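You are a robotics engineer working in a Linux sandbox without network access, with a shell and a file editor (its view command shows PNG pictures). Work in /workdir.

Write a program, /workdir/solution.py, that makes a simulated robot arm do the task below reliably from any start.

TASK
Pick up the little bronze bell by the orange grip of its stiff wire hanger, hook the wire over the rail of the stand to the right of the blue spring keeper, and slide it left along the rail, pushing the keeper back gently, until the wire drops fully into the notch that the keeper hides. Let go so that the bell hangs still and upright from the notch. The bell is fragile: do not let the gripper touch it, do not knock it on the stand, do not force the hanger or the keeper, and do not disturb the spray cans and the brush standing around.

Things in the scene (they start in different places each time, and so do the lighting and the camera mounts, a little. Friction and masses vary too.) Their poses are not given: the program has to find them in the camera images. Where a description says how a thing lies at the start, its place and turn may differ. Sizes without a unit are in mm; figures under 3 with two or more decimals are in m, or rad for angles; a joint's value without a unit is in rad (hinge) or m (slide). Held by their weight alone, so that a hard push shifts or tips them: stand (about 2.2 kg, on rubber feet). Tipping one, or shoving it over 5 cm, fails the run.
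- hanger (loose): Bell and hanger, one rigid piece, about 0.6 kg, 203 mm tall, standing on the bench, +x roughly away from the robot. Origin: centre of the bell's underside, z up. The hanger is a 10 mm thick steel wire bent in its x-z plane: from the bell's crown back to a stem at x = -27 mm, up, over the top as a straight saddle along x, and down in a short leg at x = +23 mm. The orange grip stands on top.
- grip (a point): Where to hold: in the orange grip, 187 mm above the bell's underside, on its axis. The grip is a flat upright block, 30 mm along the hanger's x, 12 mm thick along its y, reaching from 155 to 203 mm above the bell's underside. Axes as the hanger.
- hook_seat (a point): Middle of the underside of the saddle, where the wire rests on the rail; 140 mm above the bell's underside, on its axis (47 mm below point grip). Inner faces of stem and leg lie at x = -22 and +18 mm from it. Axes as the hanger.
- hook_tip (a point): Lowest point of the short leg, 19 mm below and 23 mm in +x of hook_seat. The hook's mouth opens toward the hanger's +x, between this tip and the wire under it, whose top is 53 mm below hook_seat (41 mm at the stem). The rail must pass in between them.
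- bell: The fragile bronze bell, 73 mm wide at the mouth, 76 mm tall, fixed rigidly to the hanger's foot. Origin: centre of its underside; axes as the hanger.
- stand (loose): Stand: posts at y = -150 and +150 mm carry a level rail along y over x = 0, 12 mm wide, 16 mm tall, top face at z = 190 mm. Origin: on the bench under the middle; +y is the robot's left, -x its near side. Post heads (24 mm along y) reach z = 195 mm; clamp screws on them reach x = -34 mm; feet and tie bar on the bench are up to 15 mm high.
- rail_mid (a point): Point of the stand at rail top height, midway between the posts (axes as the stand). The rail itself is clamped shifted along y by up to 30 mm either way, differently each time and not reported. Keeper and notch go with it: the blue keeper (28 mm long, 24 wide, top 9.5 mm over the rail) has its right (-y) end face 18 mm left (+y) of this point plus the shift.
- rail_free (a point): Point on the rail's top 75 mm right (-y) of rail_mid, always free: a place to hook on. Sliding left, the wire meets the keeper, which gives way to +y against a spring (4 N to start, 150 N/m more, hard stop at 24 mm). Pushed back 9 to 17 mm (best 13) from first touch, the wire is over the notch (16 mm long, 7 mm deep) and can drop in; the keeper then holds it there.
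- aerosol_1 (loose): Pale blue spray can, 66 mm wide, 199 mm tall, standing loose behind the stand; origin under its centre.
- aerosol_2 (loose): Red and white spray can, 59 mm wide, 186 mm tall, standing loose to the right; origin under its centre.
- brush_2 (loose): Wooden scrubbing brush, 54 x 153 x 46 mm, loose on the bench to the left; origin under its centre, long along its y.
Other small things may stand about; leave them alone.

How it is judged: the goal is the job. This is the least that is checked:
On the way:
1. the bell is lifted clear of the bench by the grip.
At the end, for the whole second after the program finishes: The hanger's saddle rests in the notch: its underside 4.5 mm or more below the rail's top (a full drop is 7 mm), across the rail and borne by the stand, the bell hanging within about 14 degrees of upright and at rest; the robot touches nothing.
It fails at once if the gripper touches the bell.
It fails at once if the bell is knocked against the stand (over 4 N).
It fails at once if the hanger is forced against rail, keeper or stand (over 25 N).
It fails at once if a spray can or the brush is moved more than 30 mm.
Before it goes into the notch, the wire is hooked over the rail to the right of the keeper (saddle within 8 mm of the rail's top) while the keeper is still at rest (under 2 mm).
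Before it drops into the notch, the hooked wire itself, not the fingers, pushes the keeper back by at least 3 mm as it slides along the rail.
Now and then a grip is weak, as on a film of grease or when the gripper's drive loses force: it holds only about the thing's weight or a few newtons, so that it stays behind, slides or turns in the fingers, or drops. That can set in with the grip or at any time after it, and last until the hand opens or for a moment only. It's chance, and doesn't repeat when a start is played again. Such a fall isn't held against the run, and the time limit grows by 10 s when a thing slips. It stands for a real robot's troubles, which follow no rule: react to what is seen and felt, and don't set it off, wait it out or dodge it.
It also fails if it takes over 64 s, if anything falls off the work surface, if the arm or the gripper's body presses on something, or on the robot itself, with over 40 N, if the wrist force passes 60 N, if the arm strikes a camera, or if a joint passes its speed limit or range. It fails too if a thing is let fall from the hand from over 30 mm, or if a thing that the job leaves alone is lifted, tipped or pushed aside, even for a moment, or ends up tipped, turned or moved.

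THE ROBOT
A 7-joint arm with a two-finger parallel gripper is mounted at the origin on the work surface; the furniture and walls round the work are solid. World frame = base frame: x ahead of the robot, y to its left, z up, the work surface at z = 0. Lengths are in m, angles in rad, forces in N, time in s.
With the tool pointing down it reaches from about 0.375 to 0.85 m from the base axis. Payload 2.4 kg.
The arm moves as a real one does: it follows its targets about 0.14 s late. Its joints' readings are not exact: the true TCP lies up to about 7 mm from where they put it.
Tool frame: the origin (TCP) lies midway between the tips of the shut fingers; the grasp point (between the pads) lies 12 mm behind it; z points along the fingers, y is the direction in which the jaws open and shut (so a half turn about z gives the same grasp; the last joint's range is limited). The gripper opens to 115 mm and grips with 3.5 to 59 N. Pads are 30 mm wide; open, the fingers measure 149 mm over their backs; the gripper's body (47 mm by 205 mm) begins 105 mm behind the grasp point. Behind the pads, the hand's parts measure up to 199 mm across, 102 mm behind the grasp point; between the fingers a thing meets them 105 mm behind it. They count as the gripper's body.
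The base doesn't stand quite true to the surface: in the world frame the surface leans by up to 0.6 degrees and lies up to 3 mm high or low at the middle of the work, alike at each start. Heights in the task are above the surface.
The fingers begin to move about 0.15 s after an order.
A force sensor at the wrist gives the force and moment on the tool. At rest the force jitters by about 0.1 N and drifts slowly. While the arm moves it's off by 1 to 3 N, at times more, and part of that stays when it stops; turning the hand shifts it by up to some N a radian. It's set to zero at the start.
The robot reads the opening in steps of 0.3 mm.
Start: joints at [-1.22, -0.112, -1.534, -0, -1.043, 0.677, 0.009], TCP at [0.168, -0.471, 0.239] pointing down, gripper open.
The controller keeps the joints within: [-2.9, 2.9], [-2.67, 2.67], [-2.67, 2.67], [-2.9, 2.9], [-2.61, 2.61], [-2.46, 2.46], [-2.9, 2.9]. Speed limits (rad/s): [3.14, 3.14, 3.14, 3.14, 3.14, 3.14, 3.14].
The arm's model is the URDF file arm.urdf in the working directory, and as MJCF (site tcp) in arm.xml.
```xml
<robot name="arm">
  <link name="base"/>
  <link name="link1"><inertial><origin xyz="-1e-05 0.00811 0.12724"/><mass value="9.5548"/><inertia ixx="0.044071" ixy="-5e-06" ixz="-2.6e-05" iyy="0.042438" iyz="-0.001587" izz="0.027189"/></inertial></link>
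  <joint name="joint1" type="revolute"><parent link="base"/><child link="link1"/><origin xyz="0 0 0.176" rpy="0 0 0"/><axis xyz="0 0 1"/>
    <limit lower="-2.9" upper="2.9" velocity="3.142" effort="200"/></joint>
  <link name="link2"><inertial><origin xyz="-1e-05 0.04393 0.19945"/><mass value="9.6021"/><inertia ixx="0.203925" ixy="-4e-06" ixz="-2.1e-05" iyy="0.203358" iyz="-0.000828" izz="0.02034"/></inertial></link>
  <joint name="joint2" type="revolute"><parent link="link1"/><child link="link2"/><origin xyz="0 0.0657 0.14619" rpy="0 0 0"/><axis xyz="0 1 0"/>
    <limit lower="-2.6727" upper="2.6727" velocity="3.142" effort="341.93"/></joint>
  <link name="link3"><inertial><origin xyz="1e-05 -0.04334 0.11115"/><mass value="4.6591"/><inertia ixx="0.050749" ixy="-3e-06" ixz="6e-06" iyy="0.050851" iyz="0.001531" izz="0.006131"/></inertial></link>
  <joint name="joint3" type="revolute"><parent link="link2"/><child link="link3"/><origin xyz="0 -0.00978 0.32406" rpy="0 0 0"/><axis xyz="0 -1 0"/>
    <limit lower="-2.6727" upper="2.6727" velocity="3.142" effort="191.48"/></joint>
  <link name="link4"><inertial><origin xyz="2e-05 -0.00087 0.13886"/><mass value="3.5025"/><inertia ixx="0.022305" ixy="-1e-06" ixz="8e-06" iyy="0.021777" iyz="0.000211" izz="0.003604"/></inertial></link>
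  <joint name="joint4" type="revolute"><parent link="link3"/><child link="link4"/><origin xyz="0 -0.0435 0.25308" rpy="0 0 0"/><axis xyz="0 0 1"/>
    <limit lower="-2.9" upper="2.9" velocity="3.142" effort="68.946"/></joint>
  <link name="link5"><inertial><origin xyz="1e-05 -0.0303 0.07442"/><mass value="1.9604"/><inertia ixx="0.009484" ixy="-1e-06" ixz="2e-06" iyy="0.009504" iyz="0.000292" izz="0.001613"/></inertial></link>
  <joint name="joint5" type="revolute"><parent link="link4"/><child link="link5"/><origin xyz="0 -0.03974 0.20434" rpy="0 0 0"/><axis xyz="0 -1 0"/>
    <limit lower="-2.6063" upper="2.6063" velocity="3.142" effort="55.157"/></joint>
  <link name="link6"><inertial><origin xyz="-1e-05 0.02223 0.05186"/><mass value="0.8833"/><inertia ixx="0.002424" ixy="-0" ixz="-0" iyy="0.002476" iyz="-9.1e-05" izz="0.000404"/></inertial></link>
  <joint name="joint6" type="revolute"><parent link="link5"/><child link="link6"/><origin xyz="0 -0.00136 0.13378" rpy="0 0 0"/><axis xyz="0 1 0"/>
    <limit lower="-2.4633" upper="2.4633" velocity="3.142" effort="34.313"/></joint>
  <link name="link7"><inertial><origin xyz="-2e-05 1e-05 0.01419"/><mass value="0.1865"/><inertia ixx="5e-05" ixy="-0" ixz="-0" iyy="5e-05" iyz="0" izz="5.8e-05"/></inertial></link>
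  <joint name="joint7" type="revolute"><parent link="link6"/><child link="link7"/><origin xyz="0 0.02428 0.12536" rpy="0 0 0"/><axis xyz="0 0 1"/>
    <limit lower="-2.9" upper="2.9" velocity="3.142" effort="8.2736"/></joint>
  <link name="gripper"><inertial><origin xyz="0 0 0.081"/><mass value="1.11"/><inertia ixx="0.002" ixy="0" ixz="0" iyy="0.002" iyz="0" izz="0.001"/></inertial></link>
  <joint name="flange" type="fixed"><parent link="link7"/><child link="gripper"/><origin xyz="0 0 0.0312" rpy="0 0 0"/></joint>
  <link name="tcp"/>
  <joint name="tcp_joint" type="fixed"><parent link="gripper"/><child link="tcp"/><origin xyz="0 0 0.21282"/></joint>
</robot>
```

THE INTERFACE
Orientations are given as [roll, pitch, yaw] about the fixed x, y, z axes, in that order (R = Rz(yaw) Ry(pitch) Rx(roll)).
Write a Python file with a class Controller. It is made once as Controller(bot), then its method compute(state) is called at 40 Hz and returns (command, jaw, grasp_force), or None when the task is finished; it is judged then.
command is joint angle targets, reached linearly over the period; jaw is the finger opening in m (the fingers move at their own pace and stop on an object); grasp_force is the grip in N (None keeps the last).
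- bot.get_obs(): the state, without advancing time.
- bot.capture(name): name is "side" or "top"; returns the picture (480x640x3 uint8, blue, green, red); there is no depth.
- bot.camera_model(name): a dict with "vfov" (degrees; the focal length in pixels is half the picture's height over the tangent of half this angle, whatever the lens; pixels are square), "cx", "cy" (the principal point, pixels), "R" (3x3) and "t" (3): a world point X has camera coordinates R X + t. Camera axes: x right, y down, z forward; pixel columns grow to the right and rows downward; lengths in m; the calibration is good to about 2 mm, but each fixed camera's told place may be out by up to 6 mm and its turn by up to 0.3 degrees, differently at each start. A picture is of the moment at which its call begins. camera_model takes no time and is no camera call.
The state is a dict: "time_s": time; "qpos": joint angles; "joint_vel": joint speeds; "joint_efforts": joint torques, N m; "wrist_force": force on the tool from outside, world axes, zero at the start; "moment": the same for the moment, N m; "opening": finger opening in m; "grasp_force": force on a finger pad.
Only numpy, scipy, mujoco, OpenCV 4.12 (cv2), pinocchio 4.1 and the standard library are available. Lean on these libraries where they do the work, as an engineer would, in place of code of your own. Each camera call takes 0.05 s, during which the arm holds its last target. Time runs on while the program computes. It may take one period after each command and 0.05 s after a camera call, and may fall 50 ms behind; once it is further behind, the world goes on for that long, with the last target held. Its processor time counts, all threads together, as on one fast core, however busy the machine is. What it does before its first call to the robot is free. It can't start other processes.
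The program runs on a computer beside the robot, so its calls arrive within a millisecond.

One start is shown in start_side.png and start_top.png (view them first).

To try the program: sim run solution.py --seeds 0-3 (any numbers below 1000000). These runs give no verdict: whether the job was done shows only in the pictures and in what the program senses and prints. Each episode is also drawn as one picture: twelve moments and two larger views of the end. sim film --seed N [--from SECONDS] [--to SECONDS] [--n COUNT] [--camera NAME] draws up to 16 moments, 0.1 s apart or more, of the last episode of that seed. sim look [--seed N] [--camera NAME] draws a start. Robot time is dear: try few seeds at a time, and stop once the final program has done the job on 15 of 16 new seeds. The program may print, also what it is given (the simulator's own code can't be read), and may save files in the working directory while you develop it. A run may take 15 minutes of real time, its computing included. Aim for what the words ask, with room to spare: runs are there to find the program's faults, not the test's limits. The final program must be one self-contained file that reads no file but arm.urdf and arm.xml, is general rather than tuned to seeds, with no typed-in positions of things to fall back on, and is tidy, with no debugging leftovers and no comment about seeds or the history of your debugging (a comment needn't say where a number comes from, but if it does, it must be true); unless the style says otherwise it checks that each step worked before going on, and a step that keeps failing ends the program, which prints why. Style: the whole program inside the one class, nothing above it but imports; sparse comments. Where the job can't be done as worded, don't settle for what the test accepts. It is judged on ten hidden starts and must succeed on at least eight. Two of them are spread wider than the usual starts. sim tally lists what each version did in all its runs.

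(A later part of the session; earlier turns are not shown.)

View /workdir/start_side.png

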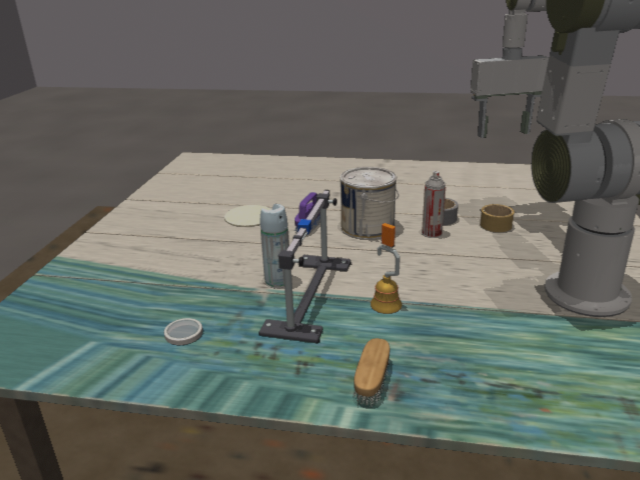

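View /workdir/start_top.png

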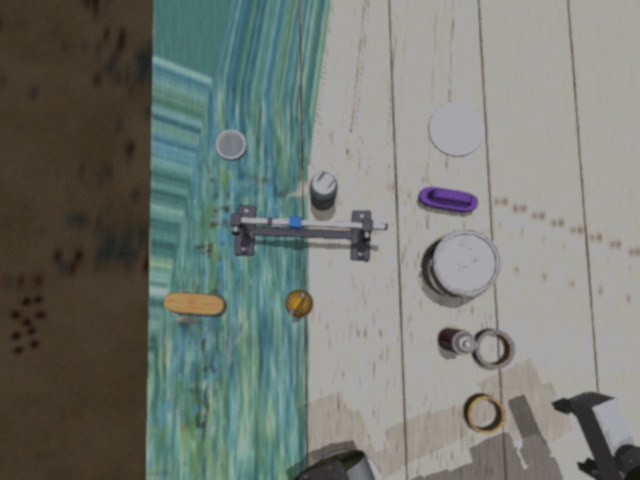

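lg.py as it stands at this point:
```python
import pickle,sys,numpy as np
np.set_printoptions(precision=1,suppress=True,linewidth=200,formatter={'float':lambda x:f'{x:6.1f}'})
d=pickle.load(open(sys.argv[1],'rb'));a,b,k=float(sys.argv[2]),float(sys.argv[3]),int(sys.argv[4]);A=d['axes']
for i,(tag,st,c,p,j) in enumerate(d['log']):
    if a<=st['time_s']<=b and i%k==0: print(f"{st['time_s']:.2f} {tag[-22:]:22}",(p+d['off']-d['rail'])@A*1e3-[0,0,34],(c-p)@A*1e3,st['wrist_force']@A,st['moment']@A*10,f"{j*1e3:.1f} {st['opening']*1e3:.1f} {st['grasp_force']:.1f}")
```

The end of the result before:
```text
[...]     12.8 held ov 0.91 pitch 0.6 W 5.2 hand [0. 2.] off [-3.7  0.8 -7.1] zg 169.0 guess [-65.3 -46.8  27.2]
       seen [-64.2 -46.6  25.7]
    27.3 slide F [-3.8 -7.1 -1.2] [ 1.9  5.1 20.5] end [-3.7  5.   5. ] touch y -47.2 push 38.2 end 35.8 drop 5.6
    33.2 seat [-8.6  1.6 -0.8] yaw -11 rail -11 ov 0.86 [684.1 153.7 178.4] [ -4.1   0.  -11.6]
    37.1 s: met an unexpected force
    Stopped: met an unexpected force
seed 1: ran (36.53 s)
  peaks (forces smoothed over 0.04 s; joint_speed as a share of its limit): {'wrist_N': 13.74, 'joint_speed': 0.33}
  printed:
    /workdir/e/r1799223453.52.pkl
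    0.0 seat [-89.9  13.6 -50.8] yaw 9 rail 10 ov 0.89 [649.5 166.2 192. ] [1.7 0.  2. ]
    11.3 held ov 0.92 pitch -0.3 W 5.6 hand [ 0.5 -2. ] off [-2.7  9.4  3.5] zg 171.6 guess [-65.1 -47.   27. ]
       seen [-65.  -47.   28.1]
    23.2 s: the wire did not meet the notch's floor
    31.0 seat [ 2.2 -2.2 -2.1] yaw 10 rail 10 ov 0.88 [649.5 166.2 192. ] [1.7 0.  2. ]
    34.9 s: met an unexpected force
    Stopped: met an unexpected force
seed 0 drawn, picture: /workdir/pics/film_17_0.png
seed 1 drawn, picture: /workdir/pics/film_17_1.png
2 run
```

```bash
cd /workdir; python lg.py e/r1799223453.41.pkl 16 29 4;echo;  python lg.py e/r1799223453.52.pkl 17 26 5; python lg.py e/r1799223453.52.pkl 31 36 10
```

View /workdir/pics/film_17_0.png

```text
16.00 notch/slide_into_notch [  -0.7  -47.7    8.1] [  -0.2    0.3   -0.8] [  -3.4   -1.9   -5.4] [  -0.7    1.1   -0.3] 0.0 11.9 44.9
16.10 notch/slide_into_notch [  -0.7  -47.6    7.6] [  -0.1    0.3   -0.9] [  -3.2   -1.7   -5.4] [  -0.4    1.0   -0.3] 0.0 11.9 44.9
16.20 notch/slide_into_notch [  -0.9  -47.7    6.9] [   0.1    0.3   -0.8] [  -3.5   -1.9   -5.7] [  -0.6    1.2   -0.2] 0.0 11.9 44.9
16.30 notch/slide_into_notch [  -0.8  -47.7    6.4] [  -0.1    0.3   -0.8] [  -3.3   -2.0   -5.7] [  -0.5    1.2   -0.3] 0.0 11.9 44.9
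16.40 notch/slide_into_notch [  -0.6  -47.6    5.9] [  -0.2    0.2   -0.9] [  -3.7   -2.0   -5.5] [  -0.4    1.0   -0.2] 0.0 11.9 44.9
16.50 notch/slide_into_notch [  -0.8  -47.7    5.3] [  -0.1    0.3   -0.9] [  -3.5   -1.8   -5.6] [  -0.6    1.3   -0.3] 0.0 11.9 44.9
16.60 notch/slide_into_notch [  -0.7  -47.7    4.7] [  -0.1    0.3   -0.9] [  -3.5   -1.9   -5.4] [  -0.5    1.1   -0.3] 0.0 11.9 44.9
16.70 notch/slide_into_notch [  -0.7  -47.7    4.2] [  -0.1    0.3   -1.0] [  -3.5   -1.8   -5.6] [  -0.5    1.1   -0.3] 0.0 11.9 44.9
16.80 notch/slide_into_notch [  -0.7  -47.6    3.6] [  -0.1    0.3   -1.0] [  -3.4   -1.7   -5.5] [  -0.4    1.1   -0.3] 0.0 11.9 44.9
16.90 notch/slide_into_notch [  -0.7  -47.7    3.0] [  -0.1    0.3   -1.0] [  -3.3   -1.7   -5.5] [  -0.5    1.1   -0.2] 0.0 11.9 44.9
17.00 notch/slide_into_notch [  -0.7  -47.6    2.4] [  -0.1    0.3   -1.1] [  -3.4   -1.9   -5.5] [  -0.5    1.2   -0.3] 0.0 11.9 44.9
17.10 notch/slide_into_notch [  -0.7  -47.7    1.9] [  -0.1    0.3   -1.1] [  -3.3   -1.7   -5.4] [  -0.5    1.1   -0.2] 0.0 11.9 44.9
17.20 notch/slide_into_notch [  -0.7  -47.6    1.3] [  -0.1    0.3   -1.2] [  -3.3   -2.0   -5.5] [  -0.4    1.1   -0.3] 0.0 11.9 44.9
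17.30 notch/slide_into_notch [  -0.7  -47.7    0.8] [  -0.1    0.3   -1.2] [  -3.6   -2.0   -5.6] [  -0.5    1.1   -0.3] 0.0 11.9 44.9
17.40 notch/slide_into_notch [  -0.7  -47.6    0.2] [  -0.1    0.3   -1.2] [  -3.6   -2.0   -5.5] [  -0.5    1.1   -0.3] 0.0 11.9 44.9
17.50 notch/slide_into_notch [  -0.7  -47.6   -0.0] [  -0.2    0.3   -1.6] [  -3.9   -2.1   -4.4] [  -0.7    1.8   -0.3] 0.0 11.9 44.9
17.60 notch/slide_into_notch [  -0.6  -47.6   -0.1] [  -0.3    0.2   -1.5] [  -4.2   -2.3   -2.0] [  -0.9    3.2   -0.2] 0.0 11.9 44.9
17.70 notch/slide_into_notch [  -0.6  -47.6   -0.2] [  -0.3    0.2   -1.3] [  -4.5   -2.3   -0.4] [  -1.3    4.0   -0.3] 0.0 11.9 44.9
17.80 notch/slide_into_notch [  -0.5  -47.6   -0.2] [  -0.3    0.2   -1.2] [  -4.9   -2.2    1.6] [  -1.6    4.9   -0.2] 0.0 11.9 44.9
17.90 notch/slide_into_notch [  -0.5  -47.6   -0.2] [  -0.3    0.2   -1.0] [  -5.1   -2.4    2.8] [  -1.8    5.5   -0.3] 0.0 11.9 44.9
18.00 notch/slide_into_notch [  -0.5  -47.6   -0.3] [  -0.3    1.2   -0.9] [  -5.2   -2.3    3.6] [  -1.9    6.0   -0.3] 0.0 11.9 44.9
18.10 notch/slide_into_notch [  -0.5  -47.6   -0.3] [  -0.4    2.2   -0.8] [  -5.5   -2.6    5.9] [  -2.2    7.0   -0.3] 0.0 11.9 44.9
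18.20 notch/slide_into_notch [  -0.4  -47.6   -0.4] [  -0.4    3.2   -0.6] [  -6.4   -2.8    9.0] [  -2.9    9.1   -0.3] 0.0 11.9 44.9
18.30 notch/slide_into_notch [  -0.4  -47.6   -0.4] [  -0.5    4.2   -0.4] [  -6.7   -3.2   11.8] [  -3.6   10.9   -0.3] 0.0 11.9 44.9
18.40 notch/slide_into_notch [  -0.4  -47.4   -0.5] [  -0.5    5.1   -0.3] [  -6.9   -4.8   14.3] [  -8.8   11.0   -0.2] 0.0 11.9 44.9
18.50 notch/slide_into_notch [   0.3  -46.7   -0.5] [  -1.2    5.3   -0.2] [  -6.0   -5.4   14.2] [  -9.7    8.2   -0.3] 0.0 11.9 44.9
18.60 notch/slide_into_notch [   0.9  -45.8   -0.5] [  -1.8    5.4   -0.1] [  -5.7   -5.4   13.6] [ -10.5    6.8   -0.2] 0.0 11.9 44.9
18.70 notch/slide_into_notch [   1.4  -44.8   -0.5] [  -2.2    5.4    0.0] [  -4.8   -5.6   12.9] [ -10.8    5.7   -0.3] 0.0 11.9 44.9
18.80 notch/slide_into_notch [   1.8  -43.7   -0.5] [  -2.6    5.4    0.1] [  -4.8   -5.4   12.4] [ -10.9    4.9   -0.3] 0.0 11.9 44.9
18.90 notch/slide_into_notch [   2.0  -42.7   -0.5] [  -2.8    5.3    0.2] [  -4.2   -5.6   11.8] [ -10.8    3.7   -0.2] 0.0 11.9 44.9
19.00 notch/slide_into_notch [   2.2  -41.7   -0.5] [  -3.0    5.3    0.3] [  -4.0   -5.9   11.5] [ -10.6    3.1   -0.2] 0.0 11.9 44.9
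19.10 notch/slide_into_notch [   2.3  -40.6   -0.5] [  -3.1    5.3    0.4] [  -3.7   -5.5   11.2] [ -10.5    2.7   -0.2] 0.0 11.9 44.9
19.20 notch/slide_into_notch [   2.3  -39.6   -0.5] [  -3.2    5.2    0.5] [  -3.7   -5.5   10.9] [ -10.2    2.3   -0.3] 0.0 11.9 44.9
19.30 notch/slide_into_notch [   2.3  -38.6   -0.5] [  -3.2    5.2    0.6] [  -3.9   -5.3   10.5] [ -10.0    2.1   -0.2] 0.0 11.9 44.9
19.40 notch/slide_into_notch [   2.4  -37.5   -0.5] [  -3.2    5.2    0.7] [  -3.7   -5.5   10.0] [  -9.8    2.0   -0.3] 0.0 11.9 44.9
19.50 notch/slide_into_notch [   2.3  -36.5   -0.5] [  -3.2    5.1    0.8] [  -3.6   -5.1   10.0] [  -9.6    1.8   -0.3] 0.0 11.9 44.9
19.60 notch/slide_into_notch [   2.3  -35.5   -0.5] [  -3.2    5.1    0.9] [  -3.3   -4.9    9.7] [  -9.4    1.7   -0.3] 0.0 11.9 44.9
19.70 notch/slide_into_notch [   2.3  -34.5   -0.5] [  -3.1    5.1    1.0] [  -3.4   -5.0    9.2] [  -9.2    1.6   -0.2] 0.0 11.9 44.9
19.80 notch/slide_into_notch [   2.3  -33.5   -0.5] [  -3.1    5.1    1.1] [  -3.5   -4.7    9.2] [  -9.1    1.6   -0.1] 0.0 11.9 44.9
19.90 notch/slide_into_notch [   2.2  -32.5   -0.5] [  -3.1    5.1    1.2] [  -3.7   -5.0    8.9] [  -8.9    1.5   -0.2] 0.0 11.9 44.9
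20.00 notch/slide_into_notch [   2.2  -31.5   -0.5] [  -3.0    5.1    1.3] [  -3.4   -4.8    8.6] [  -8.7    1.5   -0.2] 0.0 11.9 44.9
20.10 notch/slide_into_notch [   2.1  -30.4   -0.5] [  -3.0    5.1    1.4] [  -3.4   -4.9    8.4] [  -8.6    1.4   -0.2] 0.0 11.9 44.9
20.20 notch/slide_into_notch [   2.1  -29.4   -0.5] [  -2.9    5.0    1.5] [  -3.3   -4.8    8.3] [  -8.4    1.5   -0.3] 0.0 11.9 44.9
20.30 notch/slide_into_notch [   2.0  -28.4   -0.5] [  -2.9    5.0    1.6] [  -3.4   -4.7    8.0] [  -8.2    1.4   -0.2] 0.0 11.9 44.9
20.40 notch/slide_into_notch [   2.0  -27.4   -0.5] [  -2.8    5.0    1.7] [  -3.5   -4.7    7.6] [  -8.1    1.4   -0.2] 0.0 11.9 44.9
20.50 notch/slide_into_notch [   1.9  -26.4   -0.5] [  -2.8    5.0    1.8] [  -3.3   -4.7    7.2] [  -8.1    1.3   -0.3] 0.0 11.9 44.9
20.60 notch/slide_into_notch [   1.9  -25.4   -0.5] [  -2.7    5.0    1.9] [  -3.1   -4.6    7.0] [  -7.9    1.3   -0.3] 0.0 11.9 44.9
20.70 notch/slide_into_notch [   1.8  -24.4   -0.5] [  -2.7    5.0    2.0] [  -3.2   -4.4    6.5] [  -7.7    1.2   -0.2] 0.0 11.9 44.9
20.80 notch/slide_into_notch [   1.8  -23.4   -0.5] [  -2.6    5.0    2.2] [  -3.3   -4.5    6.6] [  -7.5    1.2   -0.3] 0.0 11.9 44.9
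20.90 notch/slide_into_notch [   1.7  -22.4   -0.5] [  -2.6    5.0    2.3] [  -3.3   -4.4    6.1] [  -7.4    1.2   -0.3] 0.0 11.9 44.9
21.00 notch/slide_into_notch [   1.7  -21.5   -0.5] [  -2.5    5.2    2.4] [  -3.4   -5.3    6.2] [  -9.4    0.7   -0.2] 0.0 11.9 44.9
21.10 notch/slide_into_notch [   1.7  -21.4   -0.5] [  -2.5    5.7    2.4] [  -2.9   -6.6    6.3] [ -13.6   -0.2   -0.2] 0.0 11.9 44.9
21.20 notch/slide_into_notch [   1.7  -21.3   -0.5] [  -2.5    6.3    2.4] [  -2.8   -7.6    6.3] [ -16.4   -0.5   -0.1] 0.0 11.9 44.9
21.30 notch/slide_into_notch [   1.7  -21.2   -0.5] [  -2.5    6.9    2.4] [  -2.7   -8.1    6.3] [ -18.4   -0.7   -0.1] 0.0 11.9 44.9
21.40 notch/slide_into_notch [   1.7  -20.6   -0.6] [  -2.5    7.0    2.4] [  -2.7   -8.1    6.4] [ -18.4   -0.7   -0.1] 0.0 11.9 44.9
21.50 notch/slide_into_notch [   1.7  -20.0   -0.6] [  -2.5    7.1    2.4] [  -2.8   -8.4    6.2] [ -18.6   -0.7    0.0] 0.0 11.9 44.9
21.60 notch/slide_into_notch [   1.7  -19.3   -0.6] [  -2.5    7.2    2.4] [  -2.5   -8.5    6.4] [ -18.8   -0.8    0.0] 0.0 11.9 44.9
21.70 notch/slide_into_notch [   1.7  -18.7   -0.6] [  -2.5    7.2    2.4] [  -2.7   -8.7    6.2] [ -19.1   -0.8    0.0] 0.0 11.9 44.9
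21.80 notch/slide_into_notch [   1.7  -18.0   -0.6] [  -2.5    7.3    2.4] [  -2.5   -8.6    6.4] [ -19.4   -0.9   -0.0] 0.0 11.9 44.9
21.90 notch/slide_into_notch [   1.7  -17.4   -0.6] [  -2.5    7.3    2.4] [  -2.6   -8.7    6.5] [ -19.6   -1.0   -0.0] 0.0 11.9 44.9
22.00 notch/slide_into_notch [   1.7  -16.7   -0.6] [  -2.5    7.4    2.4] [  -2.8   -8.8    6.6] [ -19.7   -1.0   -0.0] 0.0 11.9 44.9
22.10 notch/slide_into_notch [   1.6  -15.7   -0.7] [  -2.5    7.0    2.5] [  -2.8   -7.8    5.7] [ -16.5   -0.4   -0.0] 0.0 11.9 44.9
22.20 notch/slide_into_notch [   1.5  -13.9   -1.2] [  -2.3    6.0    3.0] [  -2.8   -5.4    2.3] [ -10.2   -0.5   -0.1] 0.0 11.9 44.9
22.30 notch/slide_into_notch [   0.7  -12.5   -2.1] [  -1.5    5.2    3.9] [  -1.7   -5.1   -2.9] [ -10.1   -3.8   -0.2] 0.0 11.9 44.9
22.40 notch/slide_into_notch [  -0.8  -11.7   -2.3] [  -0.0    5.1    4.2] [  -2.2   -6.8   -5.6] [ -14.3   -2.7   -0.2] 0.0 11.9 44.9
22.50 notch/slide_into_notch [  -1.7  -10.7   -1.8] [   0.9    4.8    3.6] [  -2.7   -7.5   -6.5] [ -15.8   -1.1   -0.2] 0.0 11.9 44.9
22.60 notch/slide_into_notch [  -1.8   -9.7   -1.7] [   1.0    3.9    3.5] [  -2.7   -7.5   -6.2] [ -16.0   -1.6   -0.2] 0.0 11.9 44.9
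22.70 notch/slide_into_notch [  -1.8   -9.4   -1.7] [   1.0    3.5    3.5] [  -2.4   -7.6   -6.4] [ -16.2   -1.8   -0.2] 0.0 11.9 44.9
22.80 notch/slide_into_notch [  -1.8   -9.4   -1.7] [   1.0    3.5    2.9] [  -2.4   -7.7   -6.4] [ -16.3   -1.9   -0.2] 0.0 11.9 44.9
22.90 notch/slide_into_notch [  -1.8   -9.4   -1.7] [   1.0    3.5    2.3] [  -2.4   -7.8   -6.3] [ -16.2   -1.9   -0.2] 0.0 11.9 44.9
23.00 notch/slide_into_notch [  -1.8   -9.4   -1.7] [   1.0    3.5    1.7] [  -2.3   -7.7   -6.2] [ -16.3   -1.8   -0.2] 0.0 11.9 44.9
23.10 notch/slide_into_notch [  -1.8   -9.4   -1.7] [   1.0    3.5    1.1] [  -2.4   -7.6   -6.1] [ -16.3   -1.8   -0.2] 0.0 11.9 44.9
23.20 notch/slide_into_notch [  -1.8   -9.4   -1.7] [   1.0    3.5    0.5] [  -2.5   -7.7   -5.9] [ -16.3   -1.7   -0.2] 0.0 11.9 44.9
23.30 notch/slide_into_notch [  -1.8   -9.3   -1.7] [   1.0    3.5   -0.1] [  -2.5   -7.7   -5.9] [ -16.4   -1.3   -0.2] 0.0 11.9 44.9
23.40 notch/slide_into_notch [  -1.8   -9.3   -1.7] [   0.9    3.4   -0.7] [  -2.7   -7.7   -5.7] [ -16.4   -0.8   -0.1] 0.0 11.9 44.9
23.50 notch/slide_into_notch [  -1.8   -9.3   -1.7] [   0.9    3.4   -1.3] [  -2.7   -7.7   -5.6] [ -16.3   -0.6   -0.1] 0.0 11.9 44.9
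23.60 notch/slide_into_notch [  -1.7   -9.2   -1.8] [   0.9    3.3   -1.8] [  -3.3   -7.6   -4.0] [ -16.2    0.7   -0.1] 0.0 11.9 44.9
23.70 notch/slide_into_notch [  -1.8   -9.2   -2.3] [   0.9    3.3   -1.8] [  -3.5   -7.8   -3.8] [ -16.2    0.7   -0.2] 0.0 11.9 44.9
23.80 notch/slide_into_notch [  -1.8   -9.3   -3.0] [   1.0    3.4   -1.8] [  -3.3   -7.7   -4.0] [ -16.3    0.7   -0.2] 0.0 11.9 44.9
23.90 notch/slide_into_notch [  -1.8   -9.2   -3.5] [   1.0    3.3   -1.9] [  -3.4   -7.6   -4.0] [ -16.2    1.0   -0.1] 0.0 11.9 44.9
24.00 notch/slide_into_notch [  -1.8   -9.3   -4.1] [   1.0    3.4   -1.9] [  -3.6   -7.8   -4.2] [ -16.2    0.8   -0.1] 0.0 11.9 44.9
24.10 notch/slide_into_notch [  -1.9   -9.2   -4.7] [   1.0    3.4   -1.9] [  -3.4   -7.7   -4.2] [ -16.1    0.9   -0.1] 0.0 11.9 44.9
24.20 notch/slide_into_notch [  -1.9   -9.3   -5.2] [   1.0    3.4   -1.9] [  -3.3   -7.7   -4.1] [ -16.2    1.0   -0.1] 0.0 11.9 44.9
24.30 notch/slide_into_notch [  -1.9   -9.2   -5.8] [   1.0    3.4   -2.0] [  -3.3   -7.7   -3.8] [ -16.1    1.0   -0.1] 0.0 11.9 44.9
24.40 notch/slide_into_notch [  -1.8   -9.2   -5.9] [   1.0    3.3   -2.5] [  -3.9   -7.8   -1.9] [ -16.2    2.2   -0.2] 0.0 11.9 44.9
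24.50 notch/slide_into_notch [  -1.8   -9.1   -5.9] [   1.0    3.2   -3.0] [  -4.4   -7.9    0.1] [ -16.1    3.4   -0.1] 0.0 11.9 44.9
24.60 notch/slide_into_notch [  -1.8   -9.1   -6.0] [   0.9    3.2   -3.6] [  -4.8   -7.7    2.2] [ -16.0    4.8   -0.1] 0.0 11.9 44.9
24.70 notch/slide_into_notch [  -1.8   -9.0   -6.1] [   0.9    2.8   -3.5] [  -5.4   -7.7    4.0] [ -15.8    6.0   -0.1] 0.0 11.9 44.9
24.80 notch/slide_into_notch [  -1.7   -8.9   -6.1] [   0.9    2.4   -3.3] [  -5.6   -7.4    5.6] [ -15.6    6.7   -0.1] 0.0 11.9 44.9
24.90 notch/slide_into_notch [  -1.7   -8.9   -6.2] [   0.9    2.0   -3.1] [  -5.6   -7.7    6.1] [ -15.7    6.8   -0.1] 0.0 11.9 44.9
25.00 notch/slide_into_notch [  -1.7   -8.9   -6.2] [   0.9    1.6   -2.9] [  -5.8   -7.6    6.5] [ -15.6    6.8   -0.1] 0.0 11.9 44.9
25.10 notch/slide_into_notch [  -1.7   -9.0   -6.2] [   0.9    1.2   -2.6] [  -5.7   -7.8    6.9] [ -15.6    6.7   -0.1] 0.0 11.9 44.9
25.20 notch/slide_into_notch [  -1.7   -9.0   -6.2] [   0.9    0.8   -2.4] [  -5.6   -7.6    7.2] [ -15.7    6.6   -0.1] 0.0 11.9 44.9
25.30 notch/slide_into_notch [  -1.7   -9.0   -6.2] [   0.9    0.4   -2.2] [  -5.6   -7.7    7.6] [ -15.6    6.6   -0.2] 0.0 11.9 44.9
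25.40 notch/slide_into_notch [  -1.7   -9.0   -6.2] [   0.9   -0.0   -2.0] [  -5.6   -7.8    8.0] [ -15.5    6.5   -0.1] 0.0 11.9 44.9
25.50 notch/slide_into_notch [  -1.7   -9.0   -6.2] [   0.9   -0.4   -1.8] [  -5.6   -7.5    8.3] [ -15.6    6.4   -0.1] 0.0 11.9 44.9
25.60 notch/slide_into_notch [  -1.7   -9.0   -6.3] [   0.9   -0.8   -1.6] [  -5.5   -7.8    8.7] [ -15.4    6.3   -0.2] 0.0 11.9 44.9
25.70 notch/slide_into_notch [  -1.7   -9.0   -6.3] [   0.9   -1.2   -1.4] [  -5.6   -7.7    9.2] [ -15.5    6.3   -0.2] 0.0 11.9 44.9
25.80 notch/slide_into_notch [  -1.7   -9.0   -6.3] [   0.9   -1.6   -1.2] [  -5.7   -7.7    9.3] [ -15.5    6.1   -0.3] 0.0 11.9 44.9
25.90 notch/slide_into_notch [  -1.7   -9.0   -6.3] [   0.9   -2.0   -0.9] [  -5.5   -7.5    9.9] [ -15.5    6.2   -0.2] 0.0 11.9 44.9
26.00 notch/slide_into_notch [  -1.8   -9.0   -6.3] [   0.9   -2.3   -0.8] [  -5.1   -7.6    8.6] [ -15.6    5.3   -0.3] 0.0 11.9 44.9
26.10 notch/slide_into_notch [  -1.8   -9.3   -6.3] [   0.9   -2.5   -0.6] [  -5.1   -7.6    8.2] [ -15.2    5.0   -0.2] 0.0 11.9 44.9
26.20 notch/slide_into_notch [  -1.7   -9.8   -6.2] [   0.9   -2.4   -0.4] [  -5.3   -7.7    7.3] [ -15.3    5.2   -0.3] 0.0 11.9 44.9
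26.30 notch/slide_into_notch [  -1.8  -10.1   -6.2] [   0.9   -2.5   -0.2] [  -5.1   -7.4    6.6] [ -15.1    5.2   -0.4] 0.0 11.9 44.9
26.40 notch/slide_into_notch [  -1.7  -10.5   -6.2] [   0.9   -2.5   -0.0] [  -5.2   -7.5    6.3] [ -14.7    5.3   -0.4] 0.0 11.9 44.9
26.50 notch/slide_into_notch [  -1.7  -10.5   -6.2] [   0.9   -2.9    0.2] [  -5.3   -6.6    5.7] [ -12.9    5.4   -0.4] 0.0 11.9 44.9
26.60 notch/slide_into_notch [  -1.7  -10.6   -6.2] [   0.9   -3.2    0.4] [  -5.6   -6.1    5.0] [ -11.1    6.2   -0.4] 0.0 11.9 44.9
26.70 notch/slide_into_notch [  -1.7  -10.6   -6.2] [   0.9   -3.6    0.6] [  -6.0   -5.4    4.9] [  -9.9    7.4   -0.3] 0.0 11.9 44.9
26.80 notch/slide_into_notch [  -1.7  -10.8   -6.2] [   0.9   -3.8    0.7] [  -6.3   -4.2    3.9] [  -5.9    8.3   -0.4] 0.0 11.9 44.9
26.90 notch/slide_into_notch [  -1.7  -11.0   -6.1] [   0.9   -3.8    0.9] [  -6.7   -2.0    2.6] [   0.2    9.2   -0.4] 0.0 11.9 44.9
27.00 notch/slide_into_notch [  -1.7  -11.2   -6.1] [   0.8   -3.6    0.9] [  -7.0    0.6    1.2] [   6.5   10.0   -0.3] 0.0 11.9 44.9
27.10 notch/slide_into_notch [  -1.7  -11.3   -6.1] [   0.8   -3.5    0.9] [  -6.9    2.4   -0.2] [  11.3   10.4   -0.2] 0.0 11.9 45.0
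27.20 notch/slide_into_notch [  -1.6  -11.3   -6.1] [   0.8   -3.4    0.8] [  -7.2    3.1   -0.6] [  13.6   10.9   -0.2] 0.0 11.9 45.0
27.30 let_go                 [  -1.6  -11.3   -6.1] [   0.8   -3.4    0.8] [  -7.1    3.3   -0.6] [  13.9   11.0   -0.3] 10.6 11.9 45.0
27.40 let_go                 [  -1.6  -11.4   -6.1] [   0.8   -3.4    0.8] [  -7.1    3.2   -0.4] [  13.8   11.1   -0.2] 12.1 11.9 45.0
27.50 let_go                 [  -1.6  -11.4   -6.1] [   0.8   -3.4    0.8] [  -7.2    3.4   -0.5] [  13.8   11.1   -0.2] 13.6 11.9 45.0
27.60 let_go                 [  -1.3  -12.1   -6.0] [   0.5   -2.7    0.7] [  -6.0    0.6   -0.4] [   5.6    7.6   -0.1] 15.1 12.2 2.7
27.70 let_go                 [   0.4  -13.7   -5.9] [  -1.2   -1.1    0.6] [  -3.1   -1.9   -0.6] [  -0.4    1.0   -0.3] 16.6 13.6 0.0
27.80 let_go                 [   0.5  -13.9   -5.5] [  -1.3   -0.9    0.2] [  -3.4   -1.5   -0.4] [  -0.4    1.3   -0.3] 18.1 15.0 0.0
27.90 let_go/await_opening   [   0.1  -14.2   -5.4] [  -1.0   -0.6    0.1] [  -3.6   -1.9   -0.5] [  -0.3    1.4   -0.3] 50.0 16.4 0.0
28.00 let_go/await_opening   [   0.1  -14.3   -5.4] [  -0.9   -0.5    0.1] [  -3.7   -1.6   -0.4] [  -0.3    1.5   -0.3] 50.0 18.7 0.0
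28.10 let_go/await_opening   [   0.1  -14.6   -5.3] [  -1.0   -0.1    0.0] [  -3.4   -1.8   -0.3] [  -0.5    1.4   -0.3] 50.0 28.6 0.0
28.20 let_go/await_opening   [   0.1  -14.7   -5.3] [  -0.9   -0.1    0.0] [  -3.7   -1.7   -0.5] [  -0.3    1.4   -0.3] 50.0 40.8 0.0
28.30 let_go/glide/wait      [   0.1  -14.8   -5.3] [  -1.0    0.0    0.6] [  -3.6   -1.6   -0.4] [  -0.4    1.4   -0.3] 50.0 48.7 0.0
28.40 let_go/glide/wait      [  -0.3  -15.0   -5.3] [  -0.6    0.2    6.0] [  -3.6   -1.7   -0.3] [  -0.3    1.3   -0.3] 50.0 49.8 0.0
28.50 let_go/glide/wait      [  -2.4  -15.9   -5.1] [   1.5    1.1   18.8] [  -3.8   -2.2   -1.2] [  -0.4    1.3   -0.3] 50.0 50.1 0.0
28.60 let_go/glide/wait      [  -4.0  -16.5    1.5] [   3.1    1.7   31.5] [  -3.6   -1.9   -3.0] [  -0.4    1.6   -0.3] 50.0 50.1 0.0
28.70 let_go/glide/wait      [  -1.8  -15.6   20.2] [   1.0    0.9   35.1] [  -3.1   -1.7   -0.3] [  -0.2    1.1   -0.3] 50.0 50.1 0.0
28.80 let_go/glide/wait      [  -0.9  -15.2   42.8] [   0.0    0.4   33.2] [  -3.3   -2.2   -0.4] [  -0.3    1.3   -0.2] 50.0 50.1 0.0
28.90 let_go/glide/wait      [  -0.5  -15.1   67.4] [  -0.3    0.4   23.8] [  -3.7   -2.2   -0.3] [  -0.5    1.6   -0.3] 50.0 50.1 0.0
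29.00 let_go/glide/wait      [   0.5  -14.9   89.0] [  -1.3    0.1   10.0] [  -2.7   -1.6    1.5] [  -0.3    1.3   -0.3] 50.0 50.1 0.0

17.02 notch/slide_into_notch [   1.4  -40.4   -0.7] [  -1.3    2.2   -0.0] [   1.2    1.3    4.5] [  -5.2    0.1   -0.6] 0.0 11.9 45.0
17.15 notch/slide_into_notch [   1.4  -39.0   -0.7] [  -1.3    2.1    0.1] [   1.5    1.4    4.4] [  -5.2    0.1   -0.7] 0.0 11.9 45.0
17.27 notch/slide_into_notch [   1.4  -37.7   -0.7] [  -1.3    2.0    0.3] [   1.2    1.3    4.7] [  -5.2    0.0   -0.6] 0.0 11.9 45.0
17.40 notch/slide_into_notch [   1.3  -36.5   -0.7] [  -1.2    2.0    0.4] [   1.7    1.2    4.3] [  -5.1   -1.0   -0.5] 0.0 11.9 45.0
17.52 notch/slide_into_notch [   1.0  -35.2   -0.7] [  -0.9    2.0    0.5] [   2.1    1.3    4.3] [  -4.9   -1.5   -0.6] 0.0 11.9 45.0
17.65 notch/slide_into_notch [   0.6  -33.7   -0.7] [  -0.5    1.8    0.7] [   1.7    1.3    4.3] [  -4.9   -1.4   -0.6] 0.0 11.9 45.0
17.77 notch/slide_into_notch [   0.3  -32.4   -0.7] [  -0.2    1.7    0.8] [   1.9    1.4    4.5] [  -5.0   -1.7   -0.7] 0.0 11.9 45.0
17.90 notch/slide_into_notch [  -0.1  -31.1   -0.7] [   0.2    1.7    1.0] [   2.1    1.5    4.7] [  -5.1   -1.8   -0.5] 0.0 11.9 45.0
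18.02 notch/slide_into_notch [  -0.5  -29.9   -0.8] [   0.5    1.7    1.1] [   2.0    1.3    5.1] [  -5.4   -1.8   -0.7] 0.0 11.9 45.0
18.15 notch/slide_into_notch [  -0.8  -28.5   -0.7] [   0.8    1.5    1.2] [   1.8    1.5    3.4] [  -4.7   -1.2   -0.6] 0.0 11.9 45.0
18.27 notch/slide_into_notch [  -0.9  -27.0   -0.7] [   1.0    1.3    1.3] [   1.7    1.7    2.1] [  -3.9   -0.7   -0.6] 0.0 11.9 45.0
18.40 notch/slide_into_notch [  -1.0  -25.7   -0.7] [   1.0    1.2    1.4] [   1.7    1.9    0.3] [  -2.9   -0.5   -0.5] 0.0 11.9 45.0
18.52 notch/slide_into_notch [  -1.0  -24.3   -0.6] [   1.1    1.1    1.5] [   1.3    2.5   -1.1] [  -2.0   -0.3   -0.6] 0.0 11.9 45.0
18.65 notch/slide_into_notch [  -1.1  -23.0   -0.6] [   1.1    1.0    1.6] [   1.4    2.8   -3.1] [  -1.0   -0.3   -0.6] 0.0 11.9 45.0
18.77 notch/slide_into_notch [  -1.2  -21.7   -0.6] [   1.2    1.0    1.6] [   1.3    3.0   -4.7] [  -0.2   -0.2   -0.6] 0.0 11.9 45.0
18.90 notch/slide_into_notch [  -1.2  -20.4   -0.5] [   1.2    0.9    1.5] [   1.4    3.1   -5.7] [   0.5   -0.0   -0.5] 0.0 11.9 45.0
19.02 notch/slide_into_notch [  -1.0  -19.4   -0.2] [   1.1    1.2    1.1] [   1.3    2.2   -5.9] [  -1.6   -0.3   -0.5] 0.0 11.9 45.0
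19.15 notch/slide_into_notch [  -1.0  -19.2   -0.0] [   1.1    2.2    0.9] [   1.3   -0.1   -6.4] [  -8.3    0.0   -0.5] 0.0 11.9 45.0
19.27 notch/slide_into_notch [  -1.0  -18.6   -0.0] [   1.1    2.5    0.9] [   1.6   -1.3   -6.8] [ -11.3   -0.2   -0.5] 0.0 11.9 45.0
19.40 notch/slide_into_notch [  -1.0  -17.2    0.1] [   1.1    2.0    0.7] [   1.6   -1.3   -6.9] [ -11.6    0.0   -0.5] 0.0 11.9 45.0
19.52 notch/slide_into_notch [  -1.0  -16.2    0.2] [   1.0    1.8    0.6] [   1.2   -1.6   -7.0] [ -12.1    0.4   -0.6] 0.0 11.9 45.0
19.65 notch/slide_into_notch [  -0.9  -15.2    0.4] [   0.9    1.7    0.5] [   0.7   -1.5   -6.6] [ -12.6    1.8   -0.6] 0.0 11.9 45.0
19.77 notch/slide_into_notch [  -0.7  -14.2    0.5] [   0.7    1.6    0.3] [   0.6   -1.8   -6.6] [ -12.8    2.3   -0.5] 0.0 11.9 45.0
19.90 notch/slide_into_notch [  -0.5  -13.3    0.7] [   0.5    1.6    0.2] [   0.4   -1.7   -6.5] [ -13.3    2.5   -0.5] 0.0 11.9 45.0
20.02 notch/slide_into_notch [  -0.3  -12.5    0.8] [   0.4    1.6    0.1] [   0.4   -1.8   -6.6] [ -13.7    2.4   -0.6] 0.0 11.9 45.0
20.15 notch/slide_into_notch [  -0.2  -11.6    0.8] [   0.3    1.7    0.0] [   0.3   -2.0   -6.6] [ -14.0    2.2   -0.6] 0.0 11.9 45.0
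20.27 notch/slide_into_notch [  -0.2  -10.8    0.9] [   0.2    1.7   -0.0] [   0.6   -1.9   -6.6] [ -14.3    2.1   -0.7] 0.0 11.9 45.0
20.40 notch/slide_into_notch [  -0.1  -10.0    1.0] [   0.2    1.8   -0.1] [   0.5   -2.3   -6.9] [ -14.7    1.9   -0.6] 0.0 11.9 45.0
20.52 notch/slide_into_notch [  -0.1   -9.2    1.0] [   0.1    1.8   -0.2] [   0.8   -2.3   -6.8] [ -15.1    1.9   -0.6] 0.0 11.9 45.0
20.65 notch/slide_into_notch [  -0.0   -8.3    1.1] [   0.1    1.9   -0.2] [   0.7   -2.5   -7.0] [ -15.4    1.7   -0.6] 0.0 11.9 45.0
20.77 notch/slide_into_notch [  -0.0   -7.5    1.2] [   0.0    1.2   -0.3] [   0.7   -2.6   -6.8] [ -15.7    1.7   -0.5] 0.0 11.9 45.0
20.90 notch/slide_into_notch [   0.0   -7.1    1.2] [   0.0    0.8   -0.5] [   0.8   -2.8   -6.8] [ -15.7    1.7   -0.6] 0.0 11.9 45.0
21.02 notch/slide_into_notch [   0.0   -7.1    1.2] [   0.0    0.8   -1.3] [   0.7   -2.8   -6.9] [ -15.8    1.7   -0.5] 0.0 11.9 45.0
21.15 notch/slide_into_notch [   0.0   -7.1    1.2] [   0.0    0.8   -2.0] [   0.7   -2.7   -7.0] [ -15.8    1.7   -0.5] 0.0 11.9 45.0
21.27 notch/slide_into_notch [   0.0   -7.1    1.2] [   0.0    0.8   -2.8] [   0.5   -2.6   -6.8] [ -15.8    2.4   -0.5] 0.0 11.9 45.0
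21.40 notch/slide_into_notch [   0.1   -7.1    1.3] [  -0.1    0.8   -3.6] [   0.5   -2.6   -6.6] [ -15.7    2.8   -0.5] 0.0 11.9 45.0
21.52 notch/slide_into_notch [   0.1   -7.1    1.3] [  -0.1    0.8   -4.3] [   0.3   -2.7   -6.4] [ -15.8    3.0   -0.5] 0.0 11.9 45.0
21.65 notch/slide_into_notch [   0.2   -7.1    1.3] [  -0.1    0.8   -5.1] [   0.1   -2.6   -6.4] [ -15.7    3.4   -0.5] 0.0 11.9 45.0
21.77 notch/slide_into_notch [   0.4   -7.1    1.2] [  -0.3    0.8   -5.7] [   0.1   -2.8   -5.1] [ -15.8    3.8   -0.5] 0.0 11.9 45.0
21.90 notch/slide_into_notch [   1.0   -7.1    0.7] [  -0.9    0.8   -6.0] [   0.5   -2.5   -4.6] [ -15.7    2.6   -0.5] 0.0 11.9 45.0
22.02 notch/slide_into_notch [   1.3   -7.1    0.2] [  -1.3    0.8   -6.2] [   0.5   -2.6   -4.4] [ -15.7    1.9   -0.5] 0.0 11.9 45.0
22.15 notch/slide_into_notch [   1.6   -7.0   -0.5] [  -1.5    0.8   -6.3] [   0.8   -2.5   -4.4] [ -15.6    1.5   -0.5] 0.0 11.9 45.0
22.27 notch/slide_into_notch [   1.7   -7.0   -1.1] [  -1.7    0.7   -6.4] [   1.2   -2.7   -4.2] [ -15.7    1.2   -0.5] 0.0 11.9 45.0
22.40 notch/slide_into_notch [   1.9   -7.0   -1.7] [  -1.8    0.7   -6.6] [   1.0   -2.4   -4.3] [ -15.7    0.9   -0.6] 0.0 11.9 45.0
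22.52 notch/slide_into_notch [   2.0   -7.0   -2.4] [  -1.9    0.7   -6.6] [   1.0   -2.7   -4.2] [ -15.7    0.8   -0.6] 0.0 11.9 45.0
22.65 notch/slide_into_notch [   2.1   -7.0   -3.1] [  -2.0    0.7   -6.7] [   1.0   -2.6   -4.3] [ -15.7    0.6   -0.5] 0.0 11.9 45.0
22.77 notch/slide_into_notch [   2.1   -7.0   -3.7] [  -2.1    0.7   -6.8] [   1.4   -2.5   -4.3] [ -15.7    0.5   -0.6] 0.0 11.9 45.0
22.90 notch/slide_into_notch [   2.2   -7.0   -4.4] [  -2.1    0.7   -6.9] [   1.4   -2.5   -4.2] [ -15.6    0.4   -0.6] 0.0 11.9 45.0
23.02 notch/slide_into_notch [   2.2   -7.0   -5.1] [  -2.2    0.7   -7.0] [   1.2   -2.5   -4.3] [ -15.6    0.4   -0.6] 0.0 11.9 45.0
23.15 notch/slide_into_notch [   2.2   -7.0   -5.7] [  -2.2    0.7   -7.1] [   1.1   -2.4   -4.2] [ -15.6    0.4   -0.6] 0.0 11.9 45.0
23.27 put_down/wait          [   2.3   -7.0   -6.2] [  -0.0   -0.0    0.1] [   1.0   -2.4   -3.3] [ -15.4    1.0   -0.6] 0.0 11.9 45.0
23.40 put_down/creep/wait    [   2.4   -7.0   -6.1] [  -0.1   -0.0   -1.2] [   0.9   -2.5   -7.1] [ -15.4    1.6   -0.5] 0.0 11.9 45.0
23.52 put_down/creep/wait    [   2.6   -7.0   -5.8] [  -0.3   -0.0   -3.0] [   0.7   -2.5   -5.1] [ -15.8    2.1   -0.6] 0.0 11.9 45.0
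23.65 put_down/creep/wait    [   2.6   -7.0   -5.8] [  -0.4    0.0   -4.5] [   0.1   -2.6   -4.9] [ -15.8    3.1   -0.5] 0.0 11.9 45.0
23.77 put_down/creep/wait    [   2.7   -6.9   -5.9] [  -0.5   -0.1   -5.9] [   0.2   -2.3   -4.9] [ -15.4    3.4   -0.5] 0.0 11.9 45.0
23.90 put_down/creep/wait    [   2.9   -7.0   -6.0] [  -0.7   -0.0   -7.3] [   0.3   -2.6   -4.6] [ -15.7    3.2   -0.5] 0.0 11.9 45.0
24.02 let_go                 [   3.1   -6.9   -6.3] [  -0.9   -0.1   -8.2] [  -0.6   -2.4   -0.1] [ -15.6    5.9   -0.4] 10.3 11.9 45.0
24.15 let_go                 [   3.2   -6.9   -6.5] [  -1.0   -0.1   -8.1] [  -1.6   -2.5    4.0] [ -15.2    8.2   -0.4] 12.1 11.9 45.0
24.27 let_go                 [   3.2   -6.9   -6.5] [  -1.0   -0.1   -8.0] [  -1.8   -2.4    4.8] [ -14.9    8.6   -0.3] 14.0 11.9 28.8
24.40 let_go                 [   4.4   -6.6   -6.4] [  -2.1   -0.5   -8.2] [  -0.5   -1.8    4.3] [ -12.4    5.1   -0.5] 15.9 12.7 2.7
24.52 let_go                 [   5.7   -5.0   -7.4] [  -3.5   -2.0   -7.1] [   1.2    2.3    1.4] [  -2.8    0.9   -0.6] 17.8 14.7 0.8
24.65 let_go/await_opening   [   5.1   -6.3  -10.2] [  -2.8   -0.7   -4.4] [   1.6   -0.8    3.3] [ -10.2   -0.4   -0.4] 50.0 16.4 2.2
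24.77 let_go/await_opening   [   3.8   -4.5  -12.8] [  -1.5   -2.5   -1.7] [   1.9    4.3   -0.4] [   1.5    0.1   -0.6] 50.0 20.7 0.0
24.90 let_go/await_opening   [   2.8   -5.0  -14.7] [  -0.5   -2.0    0.2] [   1.2    3.1   -0.7] [   0.2    0.3   -0.6] 50.0 34.5 0.0
25.02 let_go/glide/wait      [   2.9   -4.6  -14.5] [  -0.7   -2.4    0.1] [   1.5    3.5   -0.1] [   0.6    0.2   -0.5] 50.0 47.8 0.0
25.15 let_go/glide/wait      [   2.6   -4.6  -14.7] [  -0.4   -2.4    5.6] [   1.5    3.5   -0.3] [   0.6    0.1   -0.6] 50.0 49.8 0.0
25.27 let_go/glide/wait      [   1.5   -4.9  -14.4] [   0.7   -2.1   21.4] [   1.9    3.2   -1.1] [   0.4   -0.4   -0.6] 50.0 50.1 0.0
25.40 let_go/glide/wait      [   0.0   -4.8   -2.2] [   2.2   -2.2   34.4] [   1.0    3.6   -1.2] [   0.7    0.2   -0.5] 50.0 50.1 0.0
25.52 let_go/glide/wait      [   2.3   -5.5   22.5] [  -0.0   -1.5   37.3] [   1.5    3.0   -1.2] [   0.4   -0.2   -0.5] 50.0 50.1 0.0
25.65 let_go/glide/wait      [   2.8   -5.5   51.4] [  -0.5   -1.5   31.1] [   1.1    3.5   -0.6] [   0.5    0.0   -0.6] 50.0 50.1 0.0
25.77 let_go/glide/wait      [   4.1   -5.5   78.9] [  -1.8   -1.5   16.0] [   1.1    3.9    0.7] [   0.6   -0.1   -0.6] 50.0 50.1 0.0
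25.90 let_go/glide/wait      [   3.7   -5.6   93.9] [  -1.5   -1.4    3.6] [   1.6    3.6    0.5] [   0.5    0.0   -0.6] 50.0 50.1 0.0
31.30 hang/grasp/glide       [-277.9 -354.1   97.5] [   0.7    0.7   -0.0] [   1.6    2.9   -0.3] [   0.6   -0.0   -0.6] 0.0 50.1 0.0
31.55 hang/grasp/glide       [-274.4 -349.7   96.2] [  25.0   23.2    1.4] [   0.5    1.9    0.0] [  -0.4    0.8   -0.5] 0.0 36.5 0.0
31.80 hang/grasp/glide       [-229.2 -305.7   94.4] [  48.9   45.9    3.1] [   0.6    2.0    0.2] [  -0.0    0.5   -0.4] 0.0 5.7 0.0
32.05 hang/grasp/glide       [-156.6 -235.9   93.4] [  39.5   37.7    3.8] [   1.7    3.3   -0.7] [   1.0   -0.5   -0.5] 0.0 0.6 0.0
32.30 hang/grasp/glide       [-104.4 -180.9   89.9] [  25.2   38.1   -1.4] [   1.9    2.9   -0.0] [   0.4   -0.4   -0.6] 0.0 0.6 0.0
32.55 hang/grasp/glide       [ -66.4 -116.4   77.4] [  30.4   55.5   -7.5] [   1.1    2.8   -0.2] [  -0.0    0.1   -0.5] 0.0 0.6 0.0
32.80 hang/grasp/glide       [ -24.2  -35.6   57.3] [  20.0   34.7   -0.9] [   1.9    4.9    0.0] [   1.4   -0.6   -0.5] 0.0 0.6 0.0
33.05 hang/grasp/glide       [  -3.5    4.6   48.7] [   3.8    3.1    5.7] [   1.6    4.4   -0.5] [   1.5   -0.4   -0.5] 0.0 0.6 0.0
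33.30 hang/grasp/wait        [  -0.2    6.6   53.3] [   0.6    1.1    1.2] [   1.5    3.3   -0.4] [   0.4    0.0   -0.6] 0.0 0.6 0.0
33.65 hang/grasp/glide       [   0.2    7.7   53.9] [   1.3    1.1   -5.7] [   1.2    3.4   -0.2] [   0.5   -0.0   -0.6] 50.0 0.6 0.0
33.90 ng/grasp/await_opening [   2.7   10.2   48.0] [  -0.4   -0.4   -5.0] [   1.4    3.5   -0.4] [   0.8   -0.1   -0.5] 50.0 19.8 0.0
34.15 hang/grasp/glide       [   2.5   10.2   44.3] [  -0.3   -0.4   -1.3] [   1.5    3.4   -0.2] [   0.5   -0.1   -0.6] 50.0 48.1 0.0
34.40 hang/grasp/glide       [   2.5   10.1   42.8] [  -0.2   -0.3   -5.2] [   1.3    3.2   -0.2] [   0.5    0.0   -0.6] 50.0 50.1 0.0
34.65 hang/grasp/glide       [   2.4    9.9   32.1] [  -0.1   -0.1  -10.6] [   1.4    3.2    0.3] [   0.5   -0.0   -0.5] 50.0 50.1 0.0
34.90 put_down/wait          [   2.4    9.3   15.4] [  -0.4    0.5    0.5] [  -1.0    0.5    5.2] [  -4.1    3.5   -0.8] 50.0 50.1 1.4
35.15 let_go/glide/wait      [   3.2    8.5   14.7] [  -1.2    1.4   13.9] [   0.6    1.7    9.2] [  -5.6    2.9   -0.8] 50.0 50.1 4.8
```

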